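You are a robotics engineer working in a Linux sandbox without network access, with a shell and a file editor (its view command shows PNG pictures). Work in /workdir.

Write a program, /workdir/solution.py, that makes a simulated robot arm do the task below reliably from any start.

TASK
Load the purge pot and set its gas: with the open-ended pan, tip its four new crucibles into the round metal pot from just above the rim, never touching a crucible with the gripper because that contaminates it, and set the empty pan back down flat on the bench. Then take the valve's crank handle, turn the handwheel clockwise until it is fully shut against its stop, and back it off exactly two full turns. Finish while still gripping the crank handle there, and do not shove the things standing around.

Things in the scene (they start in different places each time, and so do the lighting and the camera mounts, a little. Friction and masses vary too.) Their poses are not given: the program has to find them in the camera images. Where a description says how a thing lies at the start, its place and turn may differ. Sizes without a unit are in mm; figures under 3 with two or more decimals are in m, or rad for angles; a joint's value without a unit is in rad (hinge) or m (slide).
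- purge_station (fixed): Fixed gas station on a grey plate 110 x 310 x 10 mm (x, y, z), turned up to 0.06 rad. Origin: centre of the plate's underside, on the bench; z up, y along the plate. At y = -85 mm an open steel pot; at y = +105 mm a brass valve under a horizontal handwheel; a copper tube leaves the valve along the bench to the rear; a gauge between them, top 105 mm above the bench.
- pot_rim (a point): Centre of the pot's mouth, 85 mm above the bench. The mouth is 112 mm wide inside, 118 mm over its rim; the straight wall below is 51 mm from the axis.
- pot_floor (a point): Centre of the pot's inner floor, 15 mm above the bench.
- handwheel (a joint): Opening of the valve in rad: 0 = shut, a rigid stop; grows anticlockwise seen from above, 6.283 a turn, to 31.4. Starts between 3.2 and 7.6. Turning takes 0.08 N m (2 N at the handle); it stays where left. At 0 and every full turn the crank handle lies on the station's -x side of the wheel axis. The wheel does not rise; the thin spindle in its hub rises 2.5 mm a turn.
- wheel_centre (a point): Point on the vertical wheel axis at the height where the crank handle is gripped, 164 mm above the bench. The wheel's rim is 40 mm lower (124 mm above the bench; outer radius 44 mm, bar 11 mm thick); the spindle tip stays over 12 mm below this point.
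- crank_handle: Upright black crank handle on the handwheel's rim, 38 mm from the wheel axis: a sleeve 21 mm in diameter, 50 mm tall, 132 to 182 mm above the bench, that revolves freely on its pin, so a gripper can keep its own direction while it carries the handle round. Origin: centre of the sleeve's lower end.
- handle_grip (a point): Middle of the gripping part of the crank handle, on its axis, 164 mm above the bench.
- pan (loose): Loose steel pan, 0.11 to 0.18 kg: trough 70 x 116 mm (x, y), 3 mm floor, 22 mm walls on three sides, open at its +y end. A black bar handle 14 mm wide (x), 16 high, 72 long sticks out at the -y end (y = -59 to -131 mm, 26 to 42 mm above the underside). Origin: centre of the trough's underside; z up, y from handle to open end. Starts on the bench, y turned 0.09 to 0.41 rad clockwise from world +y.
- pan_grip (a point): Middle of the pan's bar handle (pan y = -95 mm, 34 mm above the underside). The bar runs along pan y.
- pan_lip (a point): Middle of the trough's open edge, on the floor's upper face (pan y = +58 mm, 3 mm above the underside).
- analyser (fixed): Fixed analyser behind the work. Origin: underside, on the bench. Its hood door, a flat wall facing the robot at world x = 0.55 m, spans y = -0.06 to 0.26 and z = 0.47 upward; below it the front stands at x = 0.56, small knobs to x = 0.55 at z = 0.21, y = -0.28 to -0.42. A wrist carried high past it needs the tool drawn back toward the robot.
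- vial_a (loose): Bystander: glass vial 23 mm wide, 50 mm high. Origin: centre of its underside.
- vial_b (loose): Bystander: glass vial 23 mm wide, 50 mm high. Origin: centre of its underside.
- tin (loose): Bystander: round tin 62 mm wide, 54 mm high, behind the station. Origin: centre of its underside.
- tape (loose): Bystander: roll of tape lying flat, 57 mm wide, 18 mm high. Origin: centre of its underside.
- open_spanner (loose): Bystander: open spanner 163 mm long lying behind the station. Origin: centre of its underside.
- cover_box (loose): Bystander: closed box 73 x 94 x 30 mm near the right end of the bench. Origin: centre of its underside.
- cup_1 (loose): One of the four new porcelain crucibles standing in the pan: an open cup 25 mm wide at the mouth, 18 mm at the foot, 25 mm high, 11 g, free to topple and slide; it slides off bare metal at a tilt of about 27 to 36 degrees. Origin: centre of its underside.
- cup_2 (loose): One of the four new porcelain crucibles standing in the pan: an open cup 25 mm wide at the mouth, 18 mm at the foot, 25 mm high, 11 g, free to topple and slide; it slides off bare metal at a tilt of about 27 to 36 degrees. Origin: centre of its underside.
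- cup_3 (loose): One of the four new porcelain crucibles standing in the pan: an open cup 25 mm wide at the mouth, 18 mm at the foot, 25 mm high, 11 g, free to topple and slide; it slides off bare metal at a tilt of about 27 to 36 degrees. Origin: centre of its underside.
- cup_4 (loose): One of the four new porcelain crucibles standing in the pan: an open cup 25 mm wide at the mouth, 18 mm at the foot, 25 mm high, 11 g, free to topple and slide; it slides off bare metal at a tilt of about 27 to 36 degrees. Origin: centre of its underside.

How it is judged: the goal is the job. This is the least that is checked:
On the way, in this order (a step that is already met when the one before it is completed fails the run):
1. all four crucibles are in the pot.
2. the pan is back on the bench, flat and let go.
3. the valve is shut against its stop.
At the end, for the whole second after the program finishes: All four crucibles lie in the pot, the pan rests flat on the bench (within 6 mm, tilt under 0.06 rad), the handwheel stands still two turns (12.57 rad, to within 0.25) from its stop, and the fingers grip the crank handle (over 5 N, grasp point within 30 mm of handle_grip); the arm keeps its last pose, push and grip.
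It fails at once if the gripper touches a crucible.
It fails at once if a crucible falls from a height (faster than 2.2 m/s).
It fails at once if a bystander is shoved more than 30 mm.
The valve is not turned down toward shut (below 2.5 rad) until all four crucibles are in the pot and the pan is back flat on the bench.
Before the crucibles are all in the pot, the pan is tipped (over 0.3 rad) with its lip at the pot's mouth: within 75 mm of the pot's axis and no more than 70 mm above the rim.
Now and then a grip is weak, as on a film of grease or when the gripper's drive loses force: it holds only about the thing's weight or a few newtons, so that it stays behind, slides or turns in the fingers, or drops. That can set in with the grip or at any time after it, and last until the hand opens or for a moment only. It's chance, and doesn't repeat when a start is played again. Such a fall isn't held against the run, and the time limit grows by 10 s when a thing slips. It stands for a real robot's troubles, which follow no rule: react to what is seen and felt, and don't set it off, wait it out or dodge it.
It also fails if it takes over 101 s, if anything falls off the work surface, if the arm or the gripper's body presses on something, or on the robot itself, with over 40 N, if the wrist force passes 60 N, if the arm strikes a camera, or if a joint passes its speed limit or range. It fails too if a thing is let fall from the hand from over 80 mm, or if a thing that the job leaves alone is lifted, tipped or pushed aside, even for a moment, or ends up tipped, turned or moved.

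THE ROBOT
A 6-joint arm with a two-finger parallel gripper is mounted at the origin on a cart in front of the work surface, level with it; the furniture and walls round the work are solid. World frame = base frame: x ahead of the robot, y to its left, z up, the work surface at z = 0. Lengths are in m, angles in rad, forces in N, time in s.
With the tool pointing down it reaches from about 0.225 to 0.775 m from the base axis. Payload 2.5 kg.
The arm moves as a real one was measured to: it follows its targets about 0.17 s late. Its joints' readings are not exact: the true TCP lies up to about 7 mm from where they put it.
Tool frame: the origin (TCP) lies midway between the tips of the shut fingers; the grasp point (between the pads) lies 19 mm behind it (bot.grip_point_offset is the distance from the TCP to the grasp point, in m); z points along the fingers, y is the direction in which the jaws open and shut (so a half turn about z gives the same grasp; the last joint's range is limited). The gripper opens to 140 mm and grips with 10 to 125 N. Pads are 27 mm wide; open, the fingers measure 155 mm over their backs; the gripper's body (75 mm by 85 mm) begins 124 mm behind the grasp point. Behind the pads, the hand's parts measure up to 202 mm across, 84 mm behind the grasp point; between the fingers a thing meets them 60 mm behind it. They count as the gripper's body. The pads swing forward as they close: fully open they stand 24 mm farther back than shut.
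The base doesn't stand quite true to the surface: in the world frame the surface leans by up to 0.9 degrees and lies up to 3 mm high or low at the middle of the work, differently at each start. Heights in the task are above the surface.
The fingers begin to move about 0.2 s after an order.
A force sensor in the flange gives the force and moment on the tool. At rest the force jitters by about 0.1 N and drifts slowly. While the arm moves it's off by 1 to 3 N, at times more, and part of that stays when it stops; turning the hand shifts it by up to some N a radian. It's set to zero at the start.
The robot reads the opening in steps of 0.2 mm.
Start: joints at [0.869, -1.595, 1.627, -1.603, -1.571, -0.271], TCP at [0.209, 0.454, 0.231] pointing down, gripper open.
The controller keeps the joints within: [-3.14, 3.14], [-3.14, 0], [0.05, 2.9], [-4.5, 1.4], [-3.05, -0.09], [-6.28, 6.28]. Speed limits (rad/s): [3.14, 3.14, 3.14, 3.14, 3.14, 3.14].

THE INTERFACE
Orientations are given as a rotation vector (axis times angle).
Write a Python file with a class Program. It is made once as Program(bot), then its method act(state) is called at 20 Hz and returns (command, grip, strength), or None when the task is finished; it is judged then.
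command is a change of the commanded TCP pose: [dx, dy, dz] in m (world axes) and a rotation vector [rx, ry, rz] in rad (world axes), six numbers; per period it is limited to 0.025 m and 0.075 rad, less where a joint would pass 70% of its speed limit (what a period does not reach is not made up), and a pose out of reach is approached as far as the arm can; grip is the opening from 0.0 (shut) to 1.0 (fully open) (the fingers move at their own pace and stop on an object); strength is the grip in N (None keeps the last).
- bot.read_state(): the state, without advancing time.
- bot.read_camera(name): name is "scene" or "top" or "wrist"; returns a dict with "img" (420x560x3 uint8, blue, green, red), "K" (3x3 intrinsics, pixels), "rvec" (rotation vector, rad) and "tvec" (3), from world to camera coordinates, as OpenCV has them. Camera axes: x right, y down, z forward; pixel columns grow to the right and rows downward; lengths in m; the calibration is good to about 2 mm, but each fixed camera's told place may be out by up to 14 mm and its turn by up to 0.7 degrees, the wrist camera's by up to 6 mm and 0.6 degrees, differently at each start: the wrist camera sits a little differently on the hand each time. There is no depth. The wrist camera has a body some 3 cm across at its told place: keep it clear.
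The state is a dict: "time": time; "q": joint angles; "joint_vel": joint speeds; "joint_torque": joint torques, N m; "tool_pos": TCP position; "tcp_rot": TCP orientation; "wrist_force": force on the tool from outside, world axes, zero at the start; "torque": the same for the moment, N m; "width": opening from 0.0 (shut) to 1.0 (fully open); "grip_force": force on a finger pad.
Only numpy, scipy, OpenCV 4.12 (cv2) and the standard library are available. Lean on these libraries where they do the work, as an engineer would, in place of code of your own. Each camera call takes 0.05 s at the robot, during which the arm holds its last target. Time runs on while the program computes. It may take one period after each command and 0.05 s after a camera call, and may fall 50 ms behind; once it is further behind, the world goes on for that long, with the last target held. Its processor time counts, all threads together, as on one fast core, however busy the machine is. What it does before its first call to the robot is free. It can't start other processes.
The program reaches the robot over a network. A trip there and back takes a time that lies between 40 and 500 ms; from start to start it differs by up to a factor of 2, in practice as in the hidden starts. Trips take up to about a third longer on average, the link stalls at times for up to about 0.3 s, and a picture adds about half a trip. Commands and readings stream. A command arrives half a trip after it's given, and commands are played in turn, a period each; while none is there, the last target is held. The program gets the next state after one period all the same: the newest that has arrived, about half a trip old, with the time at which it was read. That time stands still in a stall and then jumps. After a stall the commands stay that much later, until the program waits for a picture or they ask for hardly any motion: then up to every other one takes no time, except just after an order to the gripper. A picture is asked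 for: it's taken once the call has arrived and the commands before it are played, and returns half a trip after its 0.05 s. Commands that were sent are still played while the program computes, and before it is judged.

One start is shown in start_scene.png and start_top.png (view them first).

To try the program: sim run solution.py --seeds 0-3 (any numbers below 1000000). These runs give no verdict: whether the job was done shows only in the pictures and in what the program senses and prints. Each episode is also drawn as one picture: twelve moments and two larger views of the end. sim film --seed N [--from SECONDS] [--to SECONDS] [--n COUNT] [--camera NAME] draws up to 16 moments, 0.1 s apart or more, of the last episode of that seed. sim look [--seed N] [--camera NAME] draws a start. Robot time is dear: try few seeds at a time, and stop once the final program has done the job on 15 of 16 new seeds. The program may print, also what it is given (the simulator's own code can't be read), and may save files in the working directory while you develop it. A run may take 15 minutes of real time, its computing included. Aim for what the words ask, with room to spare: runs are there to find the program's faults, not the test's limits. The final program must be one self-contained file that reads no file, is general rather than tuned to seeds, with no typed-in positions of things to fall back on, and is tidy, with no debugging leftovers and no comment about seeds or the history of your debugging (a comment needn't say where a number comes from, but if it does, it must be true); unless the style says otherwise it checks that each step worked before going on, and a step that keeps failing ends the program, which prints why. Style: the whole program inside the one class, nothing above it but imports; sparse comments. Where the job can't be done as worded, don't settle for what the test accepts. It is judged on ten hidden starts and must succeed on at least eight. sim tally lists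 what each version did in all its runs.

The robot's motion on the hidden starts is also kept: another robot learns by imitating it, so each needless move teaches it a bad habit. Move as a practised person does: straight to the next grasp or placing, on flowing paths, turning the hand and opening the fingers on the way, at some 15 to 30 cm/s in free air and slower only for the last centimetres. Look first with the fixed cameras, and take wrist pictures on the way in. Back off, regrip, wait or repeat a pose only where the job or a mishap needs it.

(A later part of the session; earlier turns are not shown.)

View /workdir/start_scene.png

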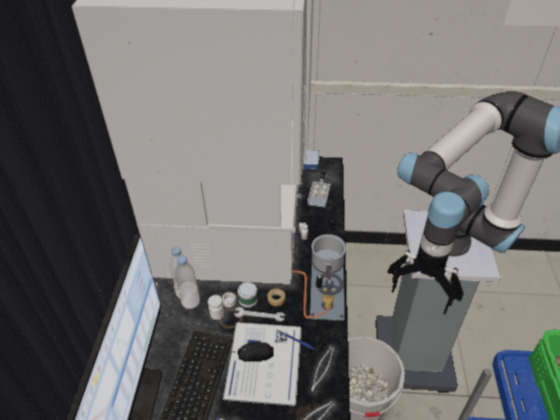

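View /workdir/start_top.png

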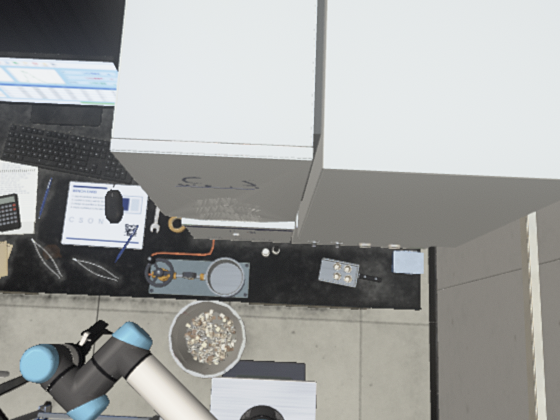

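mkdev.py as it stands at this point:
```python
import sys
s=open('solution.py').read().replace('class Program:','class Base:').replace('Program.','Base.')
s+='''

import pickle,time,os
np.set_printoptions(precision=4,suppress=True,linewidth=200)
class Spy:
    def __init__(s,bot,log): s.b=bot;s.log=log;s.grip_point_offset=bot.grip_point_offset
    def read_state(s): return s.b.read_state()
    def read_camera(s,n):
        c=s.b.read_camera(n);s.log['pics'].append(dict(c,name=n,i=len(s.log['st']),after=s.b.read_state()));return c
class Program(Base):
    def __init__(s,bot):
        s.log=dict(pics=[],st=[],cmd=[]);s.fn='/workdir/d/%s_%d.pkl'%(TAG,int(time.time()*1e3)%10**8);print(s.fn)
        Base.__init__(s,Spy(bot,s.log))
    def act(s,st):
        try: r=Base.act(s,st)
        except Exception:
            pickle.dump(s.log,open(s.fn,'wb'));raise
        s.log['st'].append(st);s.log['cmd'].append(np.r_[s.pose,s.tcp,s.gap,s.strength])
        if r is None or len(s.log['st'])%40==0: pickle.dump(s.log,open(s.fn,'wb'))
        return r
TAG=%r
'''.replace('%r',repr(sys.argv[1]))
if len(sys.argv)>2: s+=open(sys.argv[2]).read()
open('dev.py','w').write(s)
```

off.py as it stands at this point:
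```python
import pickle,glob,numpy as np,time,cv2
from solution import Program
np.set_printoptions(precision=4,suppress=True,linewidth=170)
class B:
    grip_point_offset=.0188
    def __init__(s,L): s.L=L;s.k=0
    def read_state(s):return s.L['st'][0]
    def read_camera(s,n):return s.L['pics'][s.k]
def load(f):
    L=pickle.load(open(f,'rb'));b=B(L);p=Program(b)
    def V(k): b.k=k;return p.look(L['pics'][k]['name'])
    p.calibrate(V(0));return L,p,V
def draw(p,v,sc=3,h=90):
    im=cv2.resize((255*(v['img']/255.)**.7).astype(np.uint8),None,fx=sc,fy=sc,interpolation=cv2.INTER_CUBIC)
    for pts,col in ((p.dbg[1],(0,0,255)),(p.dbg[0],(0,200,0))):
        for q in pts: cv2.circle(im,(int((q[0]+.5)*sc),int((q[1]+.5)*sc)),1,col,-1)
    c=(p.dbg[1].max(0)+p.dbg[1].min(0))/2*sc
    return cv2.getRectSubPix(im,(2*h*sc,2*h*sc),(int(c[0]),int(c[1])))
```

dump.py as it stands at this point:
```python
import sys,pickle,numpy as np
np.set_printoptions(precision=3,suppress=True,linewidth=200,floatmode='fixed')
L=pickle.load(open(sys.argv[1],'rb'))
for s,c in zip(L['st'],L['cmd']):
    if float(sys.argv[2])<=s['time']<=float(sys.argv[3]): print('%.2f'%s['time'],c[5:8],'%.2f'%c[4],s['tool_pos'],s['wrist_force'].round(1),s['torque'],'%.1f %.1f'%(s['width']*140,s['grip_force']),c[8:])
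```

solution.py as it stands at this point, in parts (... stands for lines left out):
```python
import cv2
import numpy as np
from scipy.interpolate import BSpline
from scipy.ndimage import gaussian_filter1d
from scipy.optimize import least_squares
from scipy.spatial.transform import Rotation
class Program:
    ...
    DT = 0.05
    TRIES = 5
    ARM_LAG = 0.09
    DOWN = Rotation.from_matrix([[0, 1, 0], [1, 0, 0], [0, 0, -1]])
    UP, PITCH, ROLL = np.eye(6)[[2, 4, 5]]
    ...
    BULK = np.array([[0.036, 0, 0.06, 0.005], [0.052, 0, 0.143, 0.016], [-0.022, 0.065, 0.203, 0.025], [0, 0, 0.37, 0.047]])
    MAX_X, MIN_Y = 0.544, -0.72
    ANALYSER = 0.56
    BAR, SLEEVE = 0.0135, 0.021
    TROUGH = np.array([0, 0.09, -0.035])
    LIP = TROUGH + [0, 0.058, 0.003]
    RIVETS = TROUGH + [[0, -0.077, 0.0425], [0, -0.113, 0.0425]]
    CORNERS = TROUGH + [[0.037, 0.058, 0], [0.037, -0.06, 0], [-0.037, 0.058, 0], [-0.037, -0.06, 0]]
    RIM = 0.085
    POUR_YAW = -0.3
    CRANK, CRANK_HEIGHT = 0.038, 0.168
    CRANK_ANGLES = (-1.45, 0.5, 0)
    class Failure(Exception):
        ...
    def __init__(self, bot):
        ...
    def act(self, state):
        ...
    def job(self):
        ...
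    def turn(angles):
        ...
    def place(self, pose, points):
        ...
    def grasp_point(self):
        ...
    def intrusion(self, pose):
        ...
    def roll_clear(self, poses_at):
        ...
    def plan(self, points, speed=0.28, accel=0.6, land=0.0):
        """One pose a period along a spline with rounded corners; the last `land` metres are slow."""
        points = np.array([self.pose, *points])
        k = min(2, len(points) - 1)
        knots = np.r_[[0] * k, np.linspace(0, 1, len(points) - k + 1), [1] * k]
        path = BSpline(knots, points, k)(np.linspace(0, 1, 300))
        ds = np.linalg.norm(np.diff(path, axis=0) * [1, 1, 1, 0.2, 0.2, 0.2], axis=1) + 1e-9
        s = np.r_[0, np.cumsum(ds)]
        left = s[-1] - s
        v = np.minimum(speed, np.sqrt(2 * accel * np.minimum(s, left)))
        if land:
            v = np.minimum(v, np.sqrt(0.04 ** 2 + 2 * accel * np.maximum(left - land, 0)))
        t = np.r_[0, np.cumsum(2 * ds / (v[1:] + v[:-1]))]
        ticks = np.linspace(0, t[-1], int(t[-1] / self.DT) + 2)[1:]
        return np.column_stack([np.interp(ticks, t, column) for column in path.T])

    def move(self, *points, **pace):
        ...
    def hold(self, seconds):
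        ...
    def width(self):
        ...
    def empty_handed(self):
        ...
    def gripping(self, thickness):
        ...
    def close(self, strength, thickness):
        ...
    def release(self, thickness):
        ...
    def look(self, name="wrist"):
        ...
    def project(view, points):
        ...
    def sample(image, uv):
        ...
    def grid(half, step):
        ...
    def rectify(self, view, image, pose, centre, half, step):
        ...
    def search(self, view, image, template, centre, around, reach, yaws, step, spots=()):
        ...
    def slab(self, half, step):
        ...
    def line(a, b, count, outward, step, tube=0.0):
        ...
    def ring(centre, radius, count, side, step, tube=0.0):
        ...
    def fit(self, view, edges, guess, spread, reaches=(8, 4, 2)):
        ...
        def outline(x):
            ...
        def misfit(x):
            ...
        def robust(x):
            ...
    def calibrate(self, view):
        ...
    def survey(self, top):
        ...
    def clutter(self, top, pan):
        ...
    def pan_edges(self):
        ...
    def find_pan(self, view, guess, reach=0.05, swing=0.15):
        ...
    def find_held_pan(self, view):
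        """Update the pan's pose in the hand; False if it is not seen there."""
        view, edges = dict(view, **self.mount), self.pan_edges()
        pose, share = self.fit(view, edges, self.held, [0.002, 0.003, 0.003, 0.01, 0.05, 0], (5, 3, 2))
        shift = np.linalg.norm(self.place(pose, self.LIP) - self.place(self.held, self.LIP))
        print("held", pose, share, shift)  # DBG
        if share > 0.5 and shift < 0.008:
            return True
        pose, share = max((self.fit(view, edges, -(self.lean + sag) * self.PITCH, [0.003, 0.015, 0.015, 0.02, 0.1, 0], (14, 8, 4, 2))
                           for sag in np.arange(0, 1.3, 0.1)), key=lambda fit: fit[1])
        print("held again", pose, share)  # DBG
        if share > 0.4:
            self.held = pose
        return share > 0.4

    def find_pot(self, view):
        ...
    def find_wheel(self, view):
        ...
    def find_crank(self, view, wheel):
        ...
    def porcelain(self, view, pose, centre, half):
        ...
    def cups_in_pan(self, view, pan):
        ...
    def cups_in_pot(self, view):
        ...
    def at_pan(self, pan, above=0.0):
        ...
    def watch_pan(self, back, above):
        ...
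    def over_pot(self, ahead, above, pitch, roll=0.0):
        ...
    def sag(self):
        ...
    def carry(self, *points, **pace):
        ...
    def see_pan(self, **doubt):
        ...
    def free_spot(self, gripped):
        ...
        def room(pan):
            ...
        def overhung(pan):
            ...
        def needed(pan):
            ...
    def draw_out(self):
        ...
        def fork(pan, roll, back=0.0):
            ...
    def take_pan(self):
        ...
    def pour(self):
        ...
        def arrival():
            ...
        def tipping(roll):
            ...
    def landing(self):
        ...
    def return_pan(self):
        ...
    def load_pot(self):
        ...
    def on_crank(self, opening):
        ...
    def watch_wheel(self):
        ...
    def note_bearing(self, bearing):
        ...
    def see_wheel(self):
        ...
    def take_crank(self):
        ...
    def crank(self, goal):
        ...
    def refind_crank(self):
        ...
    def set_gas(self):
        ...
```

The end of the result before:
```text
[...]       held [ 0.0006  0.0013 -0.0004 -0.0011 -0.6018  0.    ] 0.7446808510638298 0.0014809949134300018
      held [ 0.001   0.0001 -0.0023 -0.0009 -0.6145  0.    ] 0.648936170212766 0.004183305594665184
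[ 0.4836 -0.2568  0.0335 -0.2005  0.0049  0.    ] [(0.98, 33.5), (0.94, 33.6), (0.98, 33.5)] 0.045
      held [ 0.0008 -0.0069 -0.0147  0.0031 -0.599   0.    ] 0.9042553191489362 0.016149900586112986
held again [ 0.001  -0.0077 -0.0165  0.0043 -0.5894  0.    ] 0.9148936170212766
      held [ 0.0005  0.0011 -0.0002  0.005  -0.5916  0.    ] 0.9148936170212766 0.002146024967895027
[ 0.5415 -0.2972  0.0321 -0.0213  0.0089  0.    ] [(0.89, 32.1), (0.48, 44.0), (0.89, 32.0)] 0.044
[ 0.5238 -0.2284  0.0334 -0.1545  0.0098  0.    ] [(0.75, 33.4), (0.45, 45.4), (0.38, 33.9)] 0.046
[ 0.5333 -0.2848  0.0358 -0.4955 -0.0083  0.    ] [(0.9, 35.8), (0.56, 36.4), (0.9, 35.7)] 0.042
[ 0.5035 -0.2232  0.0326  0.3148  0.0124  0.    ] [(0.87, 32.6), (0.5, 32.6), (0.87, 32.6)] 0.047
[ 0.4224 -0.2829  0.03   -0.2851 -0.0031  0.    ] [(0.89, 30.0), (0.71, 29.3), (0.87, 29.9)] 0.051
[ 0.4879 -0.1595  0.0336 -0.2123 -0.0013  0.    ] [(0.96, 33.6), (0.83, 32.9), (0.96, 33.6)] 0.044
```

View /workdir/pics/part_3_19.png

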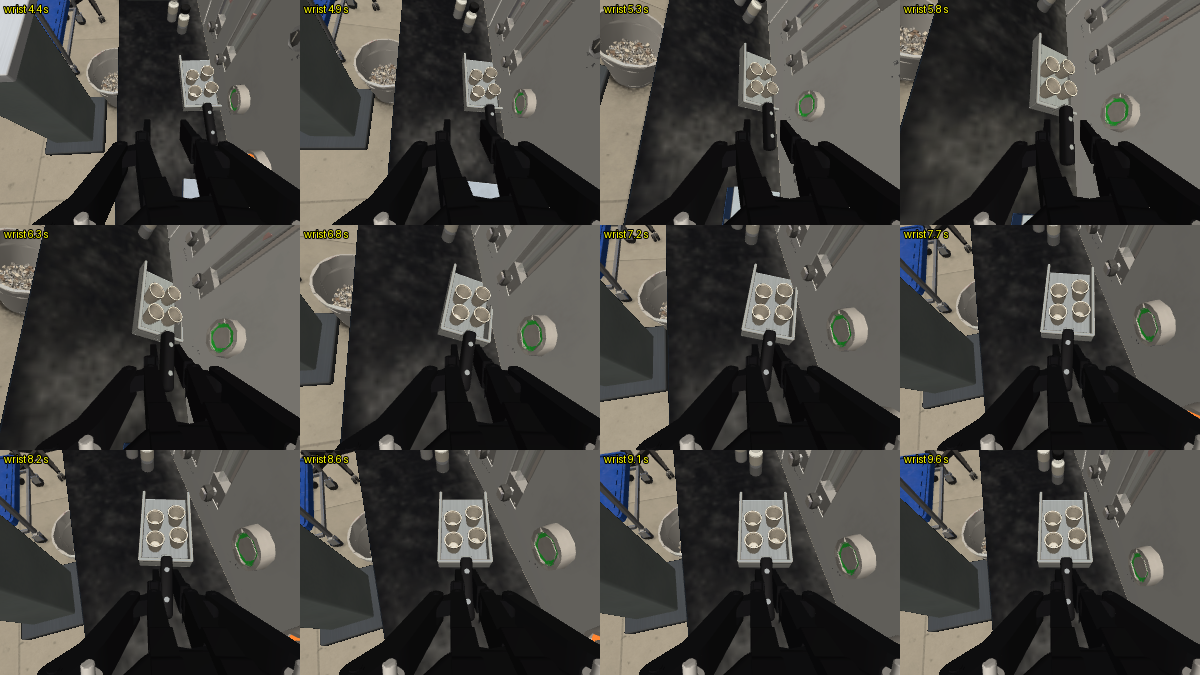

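```bash
cd /workdir; sed -i 's/if share > 0.5 and shift < 0.008/if share > 0.42 and shift < 0.008/' solution.py; python3 mkdev.py p6; sim run dev.py --seeds 24,66,52,80 | grep -vE "^    (cal|survey|held \[)"
cat > chk.py <<'E'
from off import *
import sys,io,contextlib
for f in sorted(glob.glob('d/'+sys.argv[1]+'*')):
    with contextlib.redirect_stdout(io.StringIO()): L,p,V=load(f)
    C=np.array(L['cmd']);I=np.array([p.intrusion(c[:6]) for c in C]);t=np.array([s['time'] for s in L['st']])
    F=np.array([s['wrist_force'] for s in L['st']]);pan=C[:,3]>-1.2
    k=np.argmax(np.where(pan,I[:,0],-1));q=np.array([s['q'] for s in L['st']])
    print(f,'intr x %.1f mm at %.1f, y %.1f'%(I[k,0]*1e3,t[k],I[:,1].max()*1e3),'crank x %.1f'%(I[~pan,0].max()*1e3 if (~pan).any() else 0),'F pan %.1f'%np.linalg.norm(F[pan],axis=1).max(),'track %.1f'%(1e3*np.linalg.norm(L['st'][-1]['tool_pos']-C[-1,6:9])),'q3min %.2f q5'%q[:,2].min(),q[:,4].min().round(2),q[:,4].max().round(2))
E
python3 chk.py p5_2111; python3 chk.py p6
```

```text
seed 24: ran (27.71 s, 0.36 s of it while the program computed)
  peaks (forces smoothed over 0.04 s; joint_speed as a share of its limit): {'wrist_N': 25.86, 'joint_speed': 0.61}
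  printed:
    /workdir/d/p6_21236044.pkl
    pan [ 0.5241 -0.2272  0.0313 -0.155   0.0077  0.    ] 0.9166666666666666 3.48 3.8833
    spot False [ 0.4851 -0.2211  0.0313 -0.155   0.      0.    ] [-0.039   0.0061  0.     -0.      0.      0.    ] 0.02 0.02
    roll -0.28
    pan [ 0.4873 -0.2176  0.0302 -0.2331  0.0094  0.    ] 0.851063829787234 3.575 6.425
    spot True [ 0.4838 -0.2168  0.0302 -0.2331  0.      0.    ] [-0.0034  0.0008  0.     -0.      0.      0.    ] 0.02 0.02
    pot [0.51   0.0388 0.0006 0.     0.     0.    ] [ 0.0007 -0.0005  0.0043  0.      0.      0.    ] 0.7166666666666667 3.725 9.2083
    held again [ 0.0006 -0.0036 -0.0049  0.0022 -0.6257  0.    ] 0.6914893617021277
    left 0.0 1.815 [ 0.4743 -0.0592  0.227  -0.3    -0.2    -0.04  ] 11.5417
    pan [ 0.4834 -0.218   0.0297 -0.2289  0.0147  0.    ] 0.8936170212765957 0.0 14.3083
    wheel [0.5115 0.2295 0.0032 0.     0.     0.    ] [0.0015 0.0008 0.0026 0.     0.     0.    ] 0.7333333333333333 17.3083
    crank 1.0 0.038556234754672535 4.526457
    valve 5.730310222237685 3.1335274629109504
    stop 0.0004795655897789075 21.7
    end -0.010033667543272173 [0.5105 0.2286 0.0032 0.     0.     0.    ] 26.25
seed 66: ran (28.32 s, 0.14 s of it while the program computed)
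  peaks (forces smoothed over 0.04 s; joint_speed as a share of its limit): {'wrist_N': 18.08, 'joint_speed': 0.61}
  printed:
    /workdir/d/p6_21236038.pkl
    pan [ 0.4585 -0.4434  0.0254 -0.0311  0.0092  0.    ] 0.9574468085106383 4.068333333333333 4.3917
    pot [0.4619 0.1316 0.0001 0.025  0.     0.    ] [0.0067 0.0003 0.0098 0.     0.     0.    ] 0.7 4.575 8.75
    left 0.0 2.1266666666666665 [ 0.4311  0.0321  0.2266 -0.3    -0.2352  0.    ] 11.0833
    pan [ 0.4591 -0.4429  0.0248 -0.0293  0.0138  0.    ] 0.9361702127659575 0.0 14.4667
    wheel [0.4612 0.3241 0.0032 0.     0.     0.    ] [0.0041 0.0025 0.0031 0.     0.     0.    ] 0.7416666666666667 18.5
    crank 1.0 0.03752605395210229 5.2173347
    valve 5.308060553479635 3.1450454135191586
    stop -0.001881607930085849 22.4417
    end -0.008713172565606442 [0.4608 0.3228 0.0032 0.     0.     0.    ] 26.9333
seed 52: ran (28.06 s, 0.2 s of it while the program computed)
  peaks (forces smoothed over 0.04 s; joint_speed as a share of its limit): {'wrist_N': 22.34, 'joint_speed': 0.58}
  printed:
    /workdir/d/p6_21236458.pkl
    pan [ 0.5077 -0.1983  0.0329 -0.034  -0.0087  0.    ] 0.9042553191489362 4.716666666666667 3.8333
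    spot False [ 0.4898 -0.1959  0.0329 -0.234   0.      0.    ] [-0.0178  0.0024  0.     -0.2     0.      0.    ] 0.02 0.02
    roll -0.24
    pan [ 0.4926 -0.1942  0.0304 -0.2267  0.0039  0.    ] 0.8829787234042553 4.84 6.6333
    spot True [ 0.4847 -0.218   0.0304 -0.2267  0.      0.    ] [-0.008  -0.0238  0.     -0.      0.      0.    ] 0.02 0.02
    pot [ 0.4701  0.1554 -0.     -0.05    0.      0.    ] [-0.0003  0.001   0.0021  0.      0.      0.    ] 0.6166666666666667 4.9366666666666665 9.6417
    left 0.0 1.585 [ 0.4393  0.0559  0.2265 -0.3    -0.2     0.    ] 11.95
    pan [ 0.4853 -0.2182  0.0302 -0.224   0.0063  0.    ] 0.8617021276595744 0.0 14.75
    wheel [ 0.484   0.3482 -0.0004  0.      0.      0.    ] [ 0.0044  0.003  -0.0004  0.      0.      0.    ] 0.7416666666666667 18.05
    crank 1.0 0.03796513513182873 5.795641
    valve 5.640845427254718 3.0698727343589027
    stop -0.005887571087947574 22.1583
    end -0.01705808504837414 [ 0.4838  0.3476 -0.0004  0.      0.      0.    ] 26.6583
seed 80: ran (29.33 s, 0.2 s of it while the program computed)
  peaks (forces smoothed over 0.04 s; joint_speed as a share of its limit): {'wrist_N': 20.99, 'joint_speed': 0.68}
  printed:
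    /workdir/d/p6_21235927.pkl
    pan [ 0.5304 -0.3164  0.028  -0.2945 -0.0013  0.    ] 0.953125 3.566666666666667 4.2
    spot False [ 0.4977 -0.3065  0.028  -0.2945  0.      0.    ] [-0.0327  0.0099  0.     -0.      0.      0.    ] 0.02 0.02
    roll -0.3
    pan [ 0.5008 -0.302   0.0255 -0.377   0.0095  0.    ] 0.9135802469135802 4.323333333333333 6.9
    spot True [ 0.491  -0.3021  0.0255 -0.177   0.      0.    ] [-0.0098 -0.0001  0.      0.2     0.      0.    ] 0.02 0.02
    pot [ 0.4489  0.0235 -0.0057  0.025   0.      0.    ] [-0.0063  0.0018  0.0014  0.      0.      0.    ] 0.675 4.205 10.3
    left 0.0 1.9916666666666667 [ 0.4181 -0.076   0.2208 -0.3    -0.2     0.    ] 12.6583
    pan [ 0.4915 -0.3021  0.0255 -0.1768  0.0074  0.    ] 0.8617021276595744 0.0 15.5667
    wheel [ 0.4484  0.2144 -0.0038  0.      0.      0.    ] [0.0043 0.0009 0.0018 0.     0.     0.    ] 0.775 18.9333
    crank 1.0 0.03891220636817976 4.2347927
    valve 5.808271676768107 3.1440566993148007
    stop -0.003161176288931866 23.35
    end -0.006994038876097619 [ 0.4477  0.2141 -0.0038  0.      0.      0.    ] 27.8917
seed 24 drawn, picture: /workdir/pics/film_54_24.png
seed 52 drawn, picture: /workdir/pics/film_54_52.png
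seed 66 drawn, picture: /workdir/pics/film_54_66.png
seed 80 drawn, picture: /workdir/pics/film_54_80.png
4 run
d/p5_21117941.pkl intr x -0.8 mm at 5.6, y -126.5 crank x -53.6 F pan 7.7 track 0.5 q3min 1.32 q5 -1.77 -0.82
d/p5_21118005.pkl intr x -17.6 mm at 4.7, y -199.5 crank x 0.0 F pan 2.6 track 49.8 q3min 1.54 q5 -1.57 -1.11
d/p5_21118032.pkl intr x 0.0 mm at 8.7, y -137.3 crank x -55.2 F pan 6.5 track 0.3 q3min 1.50 q5 -1.82 -0.97
d/p5_21118190.pkl intr x -0.2 mm at 5.3, y -184.0 crank x -40.1 F pan 6.5 track 0.5 q3min 1.48 q5 -1.77 -1.02
d/p6_21235927.pkl intr x 0.0 mm at 14.3, y -89.0 crank x -78.3 F pan 7.0 track 0.1 q3min 1.28 q5 -1.77 -0.96
d/p6_21236038.pkl intr x -19.9 mm at 5.5, y 0.0 crank x -64.9 F pan 7.4 track 0.2 q3min 0.91 q5 -1.8 -1.05
d/p6_21236044.pkl intr x -0.3 mm at 5.2, y -174.8 crank x -14.9 F pan 4.5 track 0.2 q3min 1.48 q5 -1.77 -0.99
d/p6_21236458.pkl intr x -1.3 mm at 5.4, y -163.2 crank x -42.0 F pan 8.3 track 0.1 q3min 1.42 q5 -1.79 -1.01
```

```bash
cd /workdir; python3 - <<'E'
import pickle,glob,numpy as np
np.set_printoptions(precision=2,suppress=True)
for f in sorted(glob.glob('d/p6*')):
    L=pickle.load(open(f,'rb'));v=np.abs([s['joint_vel'] for s in L['st']])/3.14;t=np.array([s['time'] for s in L['st']]);C=np.array(L['cmd'])
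    print([(int(a),round(float(v[(t>=a)&(t<a+2)].max()),2)) for a in np.arange(0,t[-1],2)],v.max(0),np.abs(np.diff(C[:,3:6],axis=0)).max(0))
E
sim film --seed 52 --from 4.5 --to 9.5 --n 12 --camera wrist
```

View /workdir/pics/film_54_24.png

View /workdir/pics/part_4_52.png

```text
[(0, 0.37), (2, 0.38), (4, 0.27), (6, 0.11), (8, 0.25), (10, 0.25), (12, 0.28), (14, 0.24), (16, 0.36), (18, 0.65), (20, 0.17), (22, 0.13), (24, 0.14), (26, 0.12)] [0.44 0.27 0.26 0.27 0.22 0.65] [0.04 0.04 0.03]
[(0, 0.42), (2, 0.42), (4, 0.33), (6, 0.3), (8, 0.24), (10, 0.3), (12, 0.33), (14, 0.29), (16, 0.61), (18, 0.58), (20, 0.1), (22, 0.11), (24, 0.11), (26, 0.1)] [0.48 0.28 0.33 0.3  0.29 0.61] [0.03 0.03 0.  ]
[(0, 0.39), (2, 0.39), (4, 0.24), (6, 0.09), (8, 0.16), (10, 0.17), (12, 0.31), (14, 0.3), (16, 0.61), (18, 0.15), (20, 0.11), (22, 0.11), (24, 0.11), (26, 0.03)] [0.42 0.25 0.23 0.26 0.29 0.61] [0.04 0.05 0.03]
[(0, 0.41), (2, 0.41), (4, 0.19), (6, 0.14), (8, 0.2), (10, 0.2), (12, 0.31), (14, 0.21), (16, 0.58), (18, 0.28), (20, 0.1), (22, 0.1), (24, 0.1), (26, 0.1)] [0.43 0.24 0.24 0.27 0.29 0.58] [0.03 0.03 0.02]
picture: /workdir/pics/part_4_52.png
```

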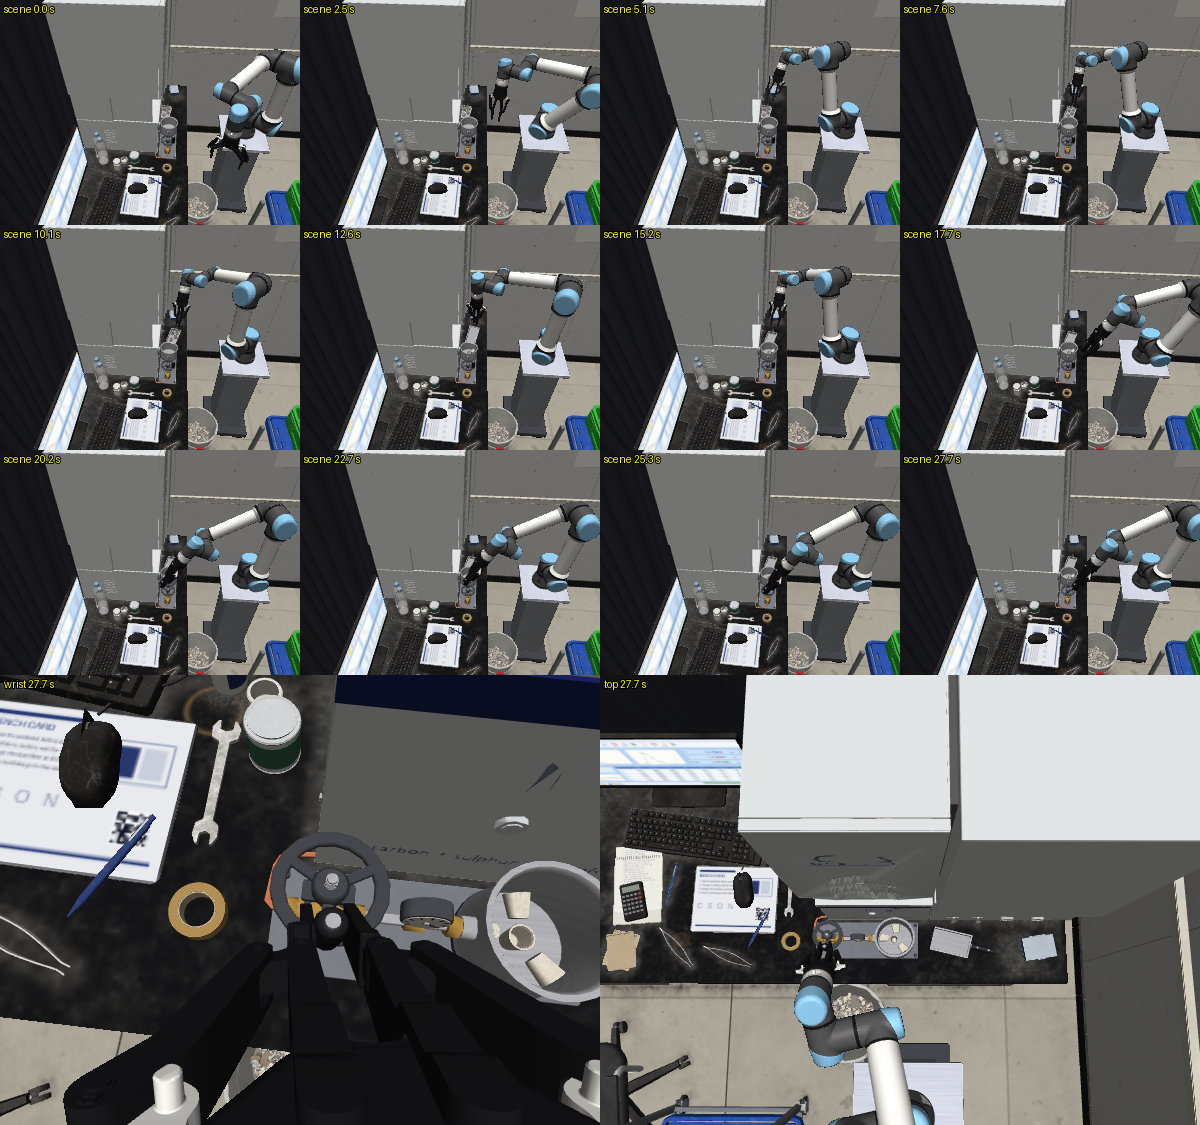

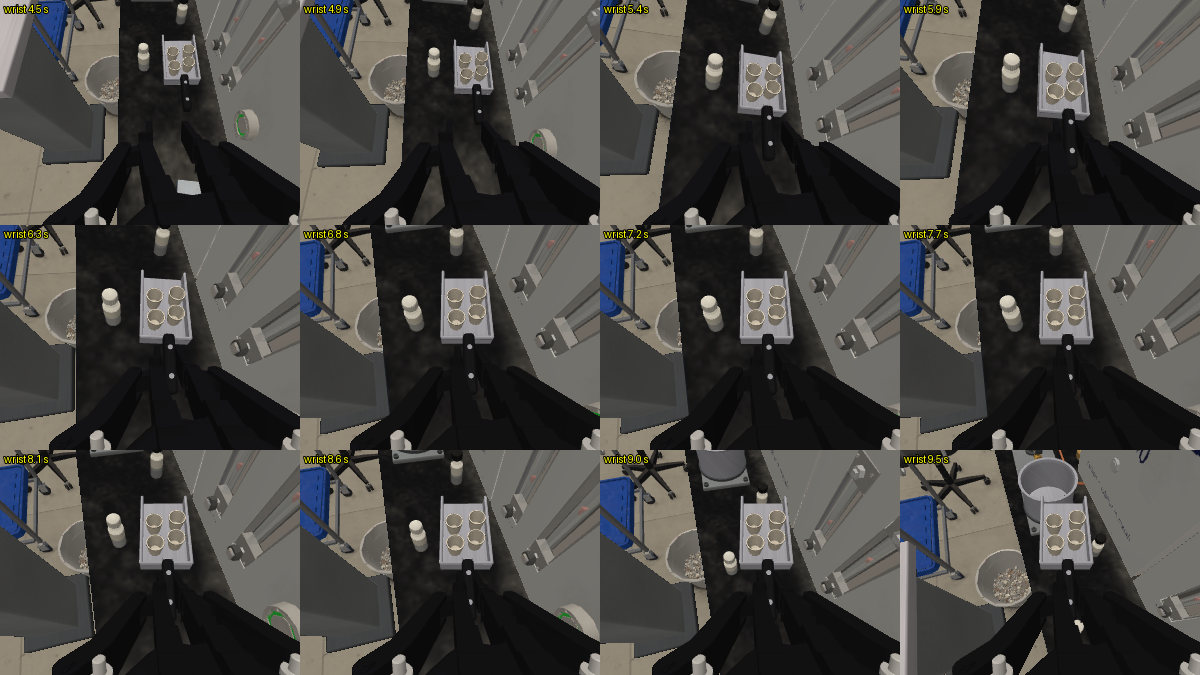

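```bash
cd /workdir; sed -i 's/\[1, 1, 1, 0.2, 0.2, 0.2\]/[1, 1, 1, 0.35, 0.2, 0.2]/' solution.py; python3 dump.py d/i1_20394605.pkl 10.9 11.6 | cut -c1-8,85-170
echo "[('pour',2.6,99,14.1),('return_pan',0.9,99,14.1),('pour',3.2,0.15,14.5),('return_pan',0.7,0.1,14.4)]" > plan.txt; echo 0 > cnt.txt; python3 mkdev.py i2 inj.py; sim run dev.py --seeds 15,18,21,23 | grep -vE "^    (cal|survey)"
```

```text
10.93 [ .179 -0.004  0.012] 10.9 100.7 [  0.000 100.000]
10.97 [ .134 -0.023  0.026] 10.9 100.7 [  0.000 100.000]
11.03 [08 -0.014  0.015] 10.9 100.7 [  0.000 100.000]
11.07 [01 -0.045  0.010] 10.9 100.6 [  0.000 100.000]
11.12 [01 -0.085  0.032] 10.9 100.6 [  0.000 100.000]
11.18 [08 -0.099  0.025] 10.9 100.6 [  0.000 100.000]
11.23 [05 -0.090  0.008] 12.8 39.4 [  0.000 100.000]
11.28 [00 -0.132  0.025] 13.9 5.8 [  0.000 100.000]
11.33 [00.139  0.033] 13.9 5.1 [  0.000 100.000]
11.38 [00.155  0.025] 13.9 5.1 [  0.000 100.000]
11.43 [00.124  0.035] 13.9 5.1 [  0.000 100.000]
11.48 [00.140  0.030] 13.9 5.1 [  0.000 100.000]
11.53 [00.132  0.017] 13.9 5.1 [  0.000 100.000]
seed 15: ran (15.58 s, 0.64 s of it while the program computed)
  peaks (forces smoothed over 0.04 s; joint_speed as a share of its limit): {'wrist_N': 5.47, 'joint_speed': 0.43}
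  printed:
    /workdir/d/i2_21322615.pkl
    INJECT ('pour', 3.2, 0.15, 14.5)
    pan [ 0.4342 -0.2748  0.026  -0.0341  0.0036  0.    ] 0.9787234042553191 4.318333333333333 4.0583
    held [ 0.0005  0.0021 -0.0027  0.0006 -0.5982  0.    ] 0.9361702127659575 0.003432227274078684
    held [ 0.0005  0.0025 -0.0023 -0.0008 -0.6081  0.    ] 0.7659574468085106 0.0036156716765039444
    pot [ 0.4642  0.0988 -0.0039 -0.05    0.      0.    ] [-0.0012  0.0039  0.0051  0.      0.      0.    ] 0.7083333333333334 4.4783333333333335 7.9917
    inject at 10.2167
    held [-0.0008  0.0026 -0.0108 -0.0104 -0.7407  0.    ] 0.23404255319148937 0.027978494480617268
    held again [ 0.0006 -0.0222 -0.0398  0.0061 -0.4084  0.    ] 0.3404255319148936
    The pan slipped on its way back.
    held [ 0.0003 -0.0008  0.0002 -0.0012 -0.6051  0.    ] 0.06382978723404255 0.0014711734367056951
    held again [ 0.0055  0.0018 -0.0007 -0.0002 -0.8301  0.    ] 0.2127659574468085
    The pan fell; looking for it.
    pan [0.5114 0.0452 0.0308 0.629  0.0025 0.    ] 0.18085106382978725 2.425 12.9083
    pan [ 0.5126  0.0326  0.0205  0.5375 -0.0034  0.    ] 0.23404255319148937 1.9883333333333333 13.5333
    Stopped: the pan is not seen lying flat on the bench
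seed 18: ran (15.7 s, 0.57 s of it while the program computed)
  peaks (forces smoothed over 0.04 s; joint_speed as a share of its limit): {'wrist_N': 5.22, 'joint_speed': 0.41}
  printed:
    /workdir/d/i2_21322354.pkl
    INJECT ('return_pan', 0.9, 99, 14.1)
    pan [ 0.4724 -0.2508  0.0324 -0.0362  0.0005  0.    ] 0.9468085106382979 4.401666666666666 3.875
    held [ 0.0008 -0.0003 -0.0024  0.0015 -0.5895  0.    ] 0.851063829787234 0.0017063788013464431
    held [ 0.0007  0.0007 -0.0018 -0.0038 -0.6088  0.    ] 0.6595744680851063 0.0029180954641580773
    pot [ 0.4519  0.1803  0.0017 -0.05    0.      0.    ] [-0.0021  0.0023  0.0043  0.      0.      0.    ] 0.6583333333333333 4.553333333333334 8.0
    held [ 0.0006  0.0004 -0.0028 -0.0021 -0.619   0.    ] 0.5425531914893617 0.005112569977365285
    left 0.0 2.2066666666666666 [ 0.4212  0.0808  0.2281 -0.3    -0.2     0.    ] 10.2833
    inject at 11.3833
    The pan slipped on its way back.
    held [ 0.0019 -0.001   0.004   0.0112 -0.5651  0.    ] 0.13829787234042554 0.008220335589264919
    held again [ 0.0021 -0.0308 -0.0752  0.1235 -0.6198  0.    ] 0.4148936170212766
    The pan slipped on its way back.
    held [ 0.0028 -0.0291 -0.0759  0.1335 -0.6964  0.    ] 0.0851063829787234 0.01099073106994818
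    held again [ 0.0011 -0.0306 -0.0782  0.0147 -1.3279  0.    ] 0.32978723404255317
    The pan fell; looking for it.
    pan [ 0.4715 -0.1734  0.0331  0.1087  0.0003  0.    ] 0.9680851063829787 0.0 14.1167
seed 21: ran (15.07 s, 0.44 s of it while the program computed)
  peaks (forces smoothed over 0.04 s; joint_speed as a share of its limit): {'wrist_N': 5.42, 'joint_speed': 0.44}
  printed:
    /workdir/d/i2_21322336.pkl
    INJECT ('pour', 2.6, 99, 14.1)
    pan [ 0.4201 -0.3312  0.0371 -0.5051 -0.0049  0.    ] 0.9574468085106383 4.5616666666666665 4.15
    held [ 0.0006  0.0004 -0.0002 -0.     -0.6056  0.    ] 0.9042553191489362 0.0009932021094327026
    held [ 0.0005  0.0005  0.0001 -0.0028 -0.6119  0.    ] 0.7340425531914894 0.001573503654170411
    pot [ 0.4641  0.1275  0.0022 -0.05    0.      0.    ] [ 0.0016 -0.0028  0.0001  0.      0.      0.    ] 0.6916666666666667 4.725 8.3167
    inject at 9.5417
    held [ 0.002   0.0037 -0.0012  0.0032 -0.6495  0.    ] 0.07446808510638298 0.006713818289657172
    held again [ 0.0104 -0.045  -0.1082 -0.0118 -0.599   0.    ] 0.39361702127659576
    The pan fell; looking for it.
    pan [ 0.4006 -0.1022  0.0387 -0.3188  0.0051  0.    ] 0.5531914893617021 0.0 12.4
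    pan [ 0.3992 -0.0993  0.0331 -0.3881  0.0001  0.    ] 0.2765957446808511 0.0 13.0083
    Stopped: the pan is not seen lying flat on the bench
seed 23: ran (17.01 s, 0.34 s of it while the program computed)
  peaks (forces smoothed over 0.04 s; joint_speed as a share of its limit): {'wrist_N': 6.23, 'joint_speed': 0.44}
  printed:
    /workdir/d/i2_21322679.pkl
    INJECT ('return_pan', 0.7, 0.1, 14.4)
    pan [ 0.4292 -0.3069  0.0343 -0.2024 -0.0118  0.    ] 0.8829787234042553 5.315 4.0583
    held [ 0.0008 -0.0004  0.0001  0.0013 -0.6013  0.    ] 0.851063829787234 0.0008585690299450201
    held [ 0.0011 -0.0007 -0.001   0.0014 -0.6015  0.    ] 0.6702127659574468 0.0017452064951893789
    pot [ 0.4507  0.1468 -0.     -0.05    0.      0.    ] [-0.0073 -0.0019  0.0007  0.      0.      0.    ] 0.6083333333333333 5.045 8.0417
    held [ 0.0013 -0.0008 -0.0024  0.0006 -0.6159  0.    ] 0.723404255319149 0.004948166693199563
    left 0.0 2.0833333333333335 [ 0.4199  0.0473  0.2265 -0.3    -0.2     0.    ] 10.5167
    inject at 11.325
    inject at 11.375
    The pan slipped on its way back.
    held [ 0.0019  0.0036 -0.0018 -0.0029 -0.6911  0.    ] 0.425531914893617 0.013024047716075612
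    held again [ 0.0009 -0.0036 -0.0277 -0.0015 -0.6746  0.    ] 0.8085106382978723
    pan [ 0.4292 -0.3065  0.0348 -0.2054 -0.0046  0.    ] 0.851063829787234 0.0 15.3083
seed 15 drawn, picture: /workdir/pics/film_58_15.png
seed 18 drawn, picture: /workdir/pics/film_58_18.png
seed 21 drawn, picture: /workdir/pics/film_58_21.png
seed 23 drawn, picture: /workdir/pics/film_58_23.png
4 run
```

```bash
cd /workdir; sim film --seed 15 --from 10.4 --to 12.6 --n 12 --camera wrist; sim film --seed 21 --from 9.7 --to 11 --n 12 --camera wrist; python3 -c "
import cv2,numpy as np
cv2.imwrite('pics/a.png',np.vstack([cv2.imread('pics/film_58_%d.png'%s)[675:] for s in (15,21,18)]))
cv2.imwrite('pics/b.png',np.vstack([cv2.imread(f) for f in ('pics/part_5_15.png','pics/part_6_21.png')]))"; python3 dump.py d/i2_21322615.pkl 10.2 11.9 | cut -c1-8,85-170
```

View /workdir/pics/a.png

View /workdir/pics/b.png

```text
picture: /workdir/pics/part_5_15.png
picture: /workdir/pics/part_6_21.png
10.22 [ .104 -0.069  0.013] 10.8 99.6 [  0.204   0.000 100.000]
10.26 [ .165 -0.084  0.012] 10.8 99.6 [  0.204   0.000 100.000]
10.32 [ .282 -0.122  0.011] 10.8 99.6 [  0.204   0.000 100.000]
10.35 [ .311 -0.134  0.015] 10.8 99.6 [  0.204   0.000 100.000]
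10.42 [ .406 -0.160  0.007] 10.8 99.6 [  0.204   0.000 100.000]
10.46 [ .446 -0.183  0.005] 10.8 99.6 [  0.204   0.000 100.000]
10.52 [ .456 -0.171  0.021] 10.8 99.6 [  0.204   0.000 100.000]
10.57 [ .346 -0.133  0.012] 12.0 67.9 [  0.204   0.000 100.000]
11.11 [ .337 -0.133 -0.001] 0.0 0.0 [  0.204   0.000 100.000]
11.16 [ .339 -0.136  0.011] 0.0 0.0 [  0.204   0.000 100.000]
11.19 [ .340 -0.123  0.022] 0.0 0.0 [  0.204   0.000 100.000]
11.25 [ .374 -0.129  0.012] 0.0 0.0 [  0.204   0.000 100.000]
11.30 [ .343 -0.120  0.026] 0.0 0.0 [  0.204   0.037 100.000]
11.81 [ .338 -0.120  0.017] 0.0 0.0 [  0.203   0.037 100.000]
11.85 [ .323 -0.120  0.014] 0.0 0.0 [  0.203   0.037 100.000]
11.90 [ .335 -0.128  0.018] 0.0 0.0 [  0.202   0.037 100.000]
```

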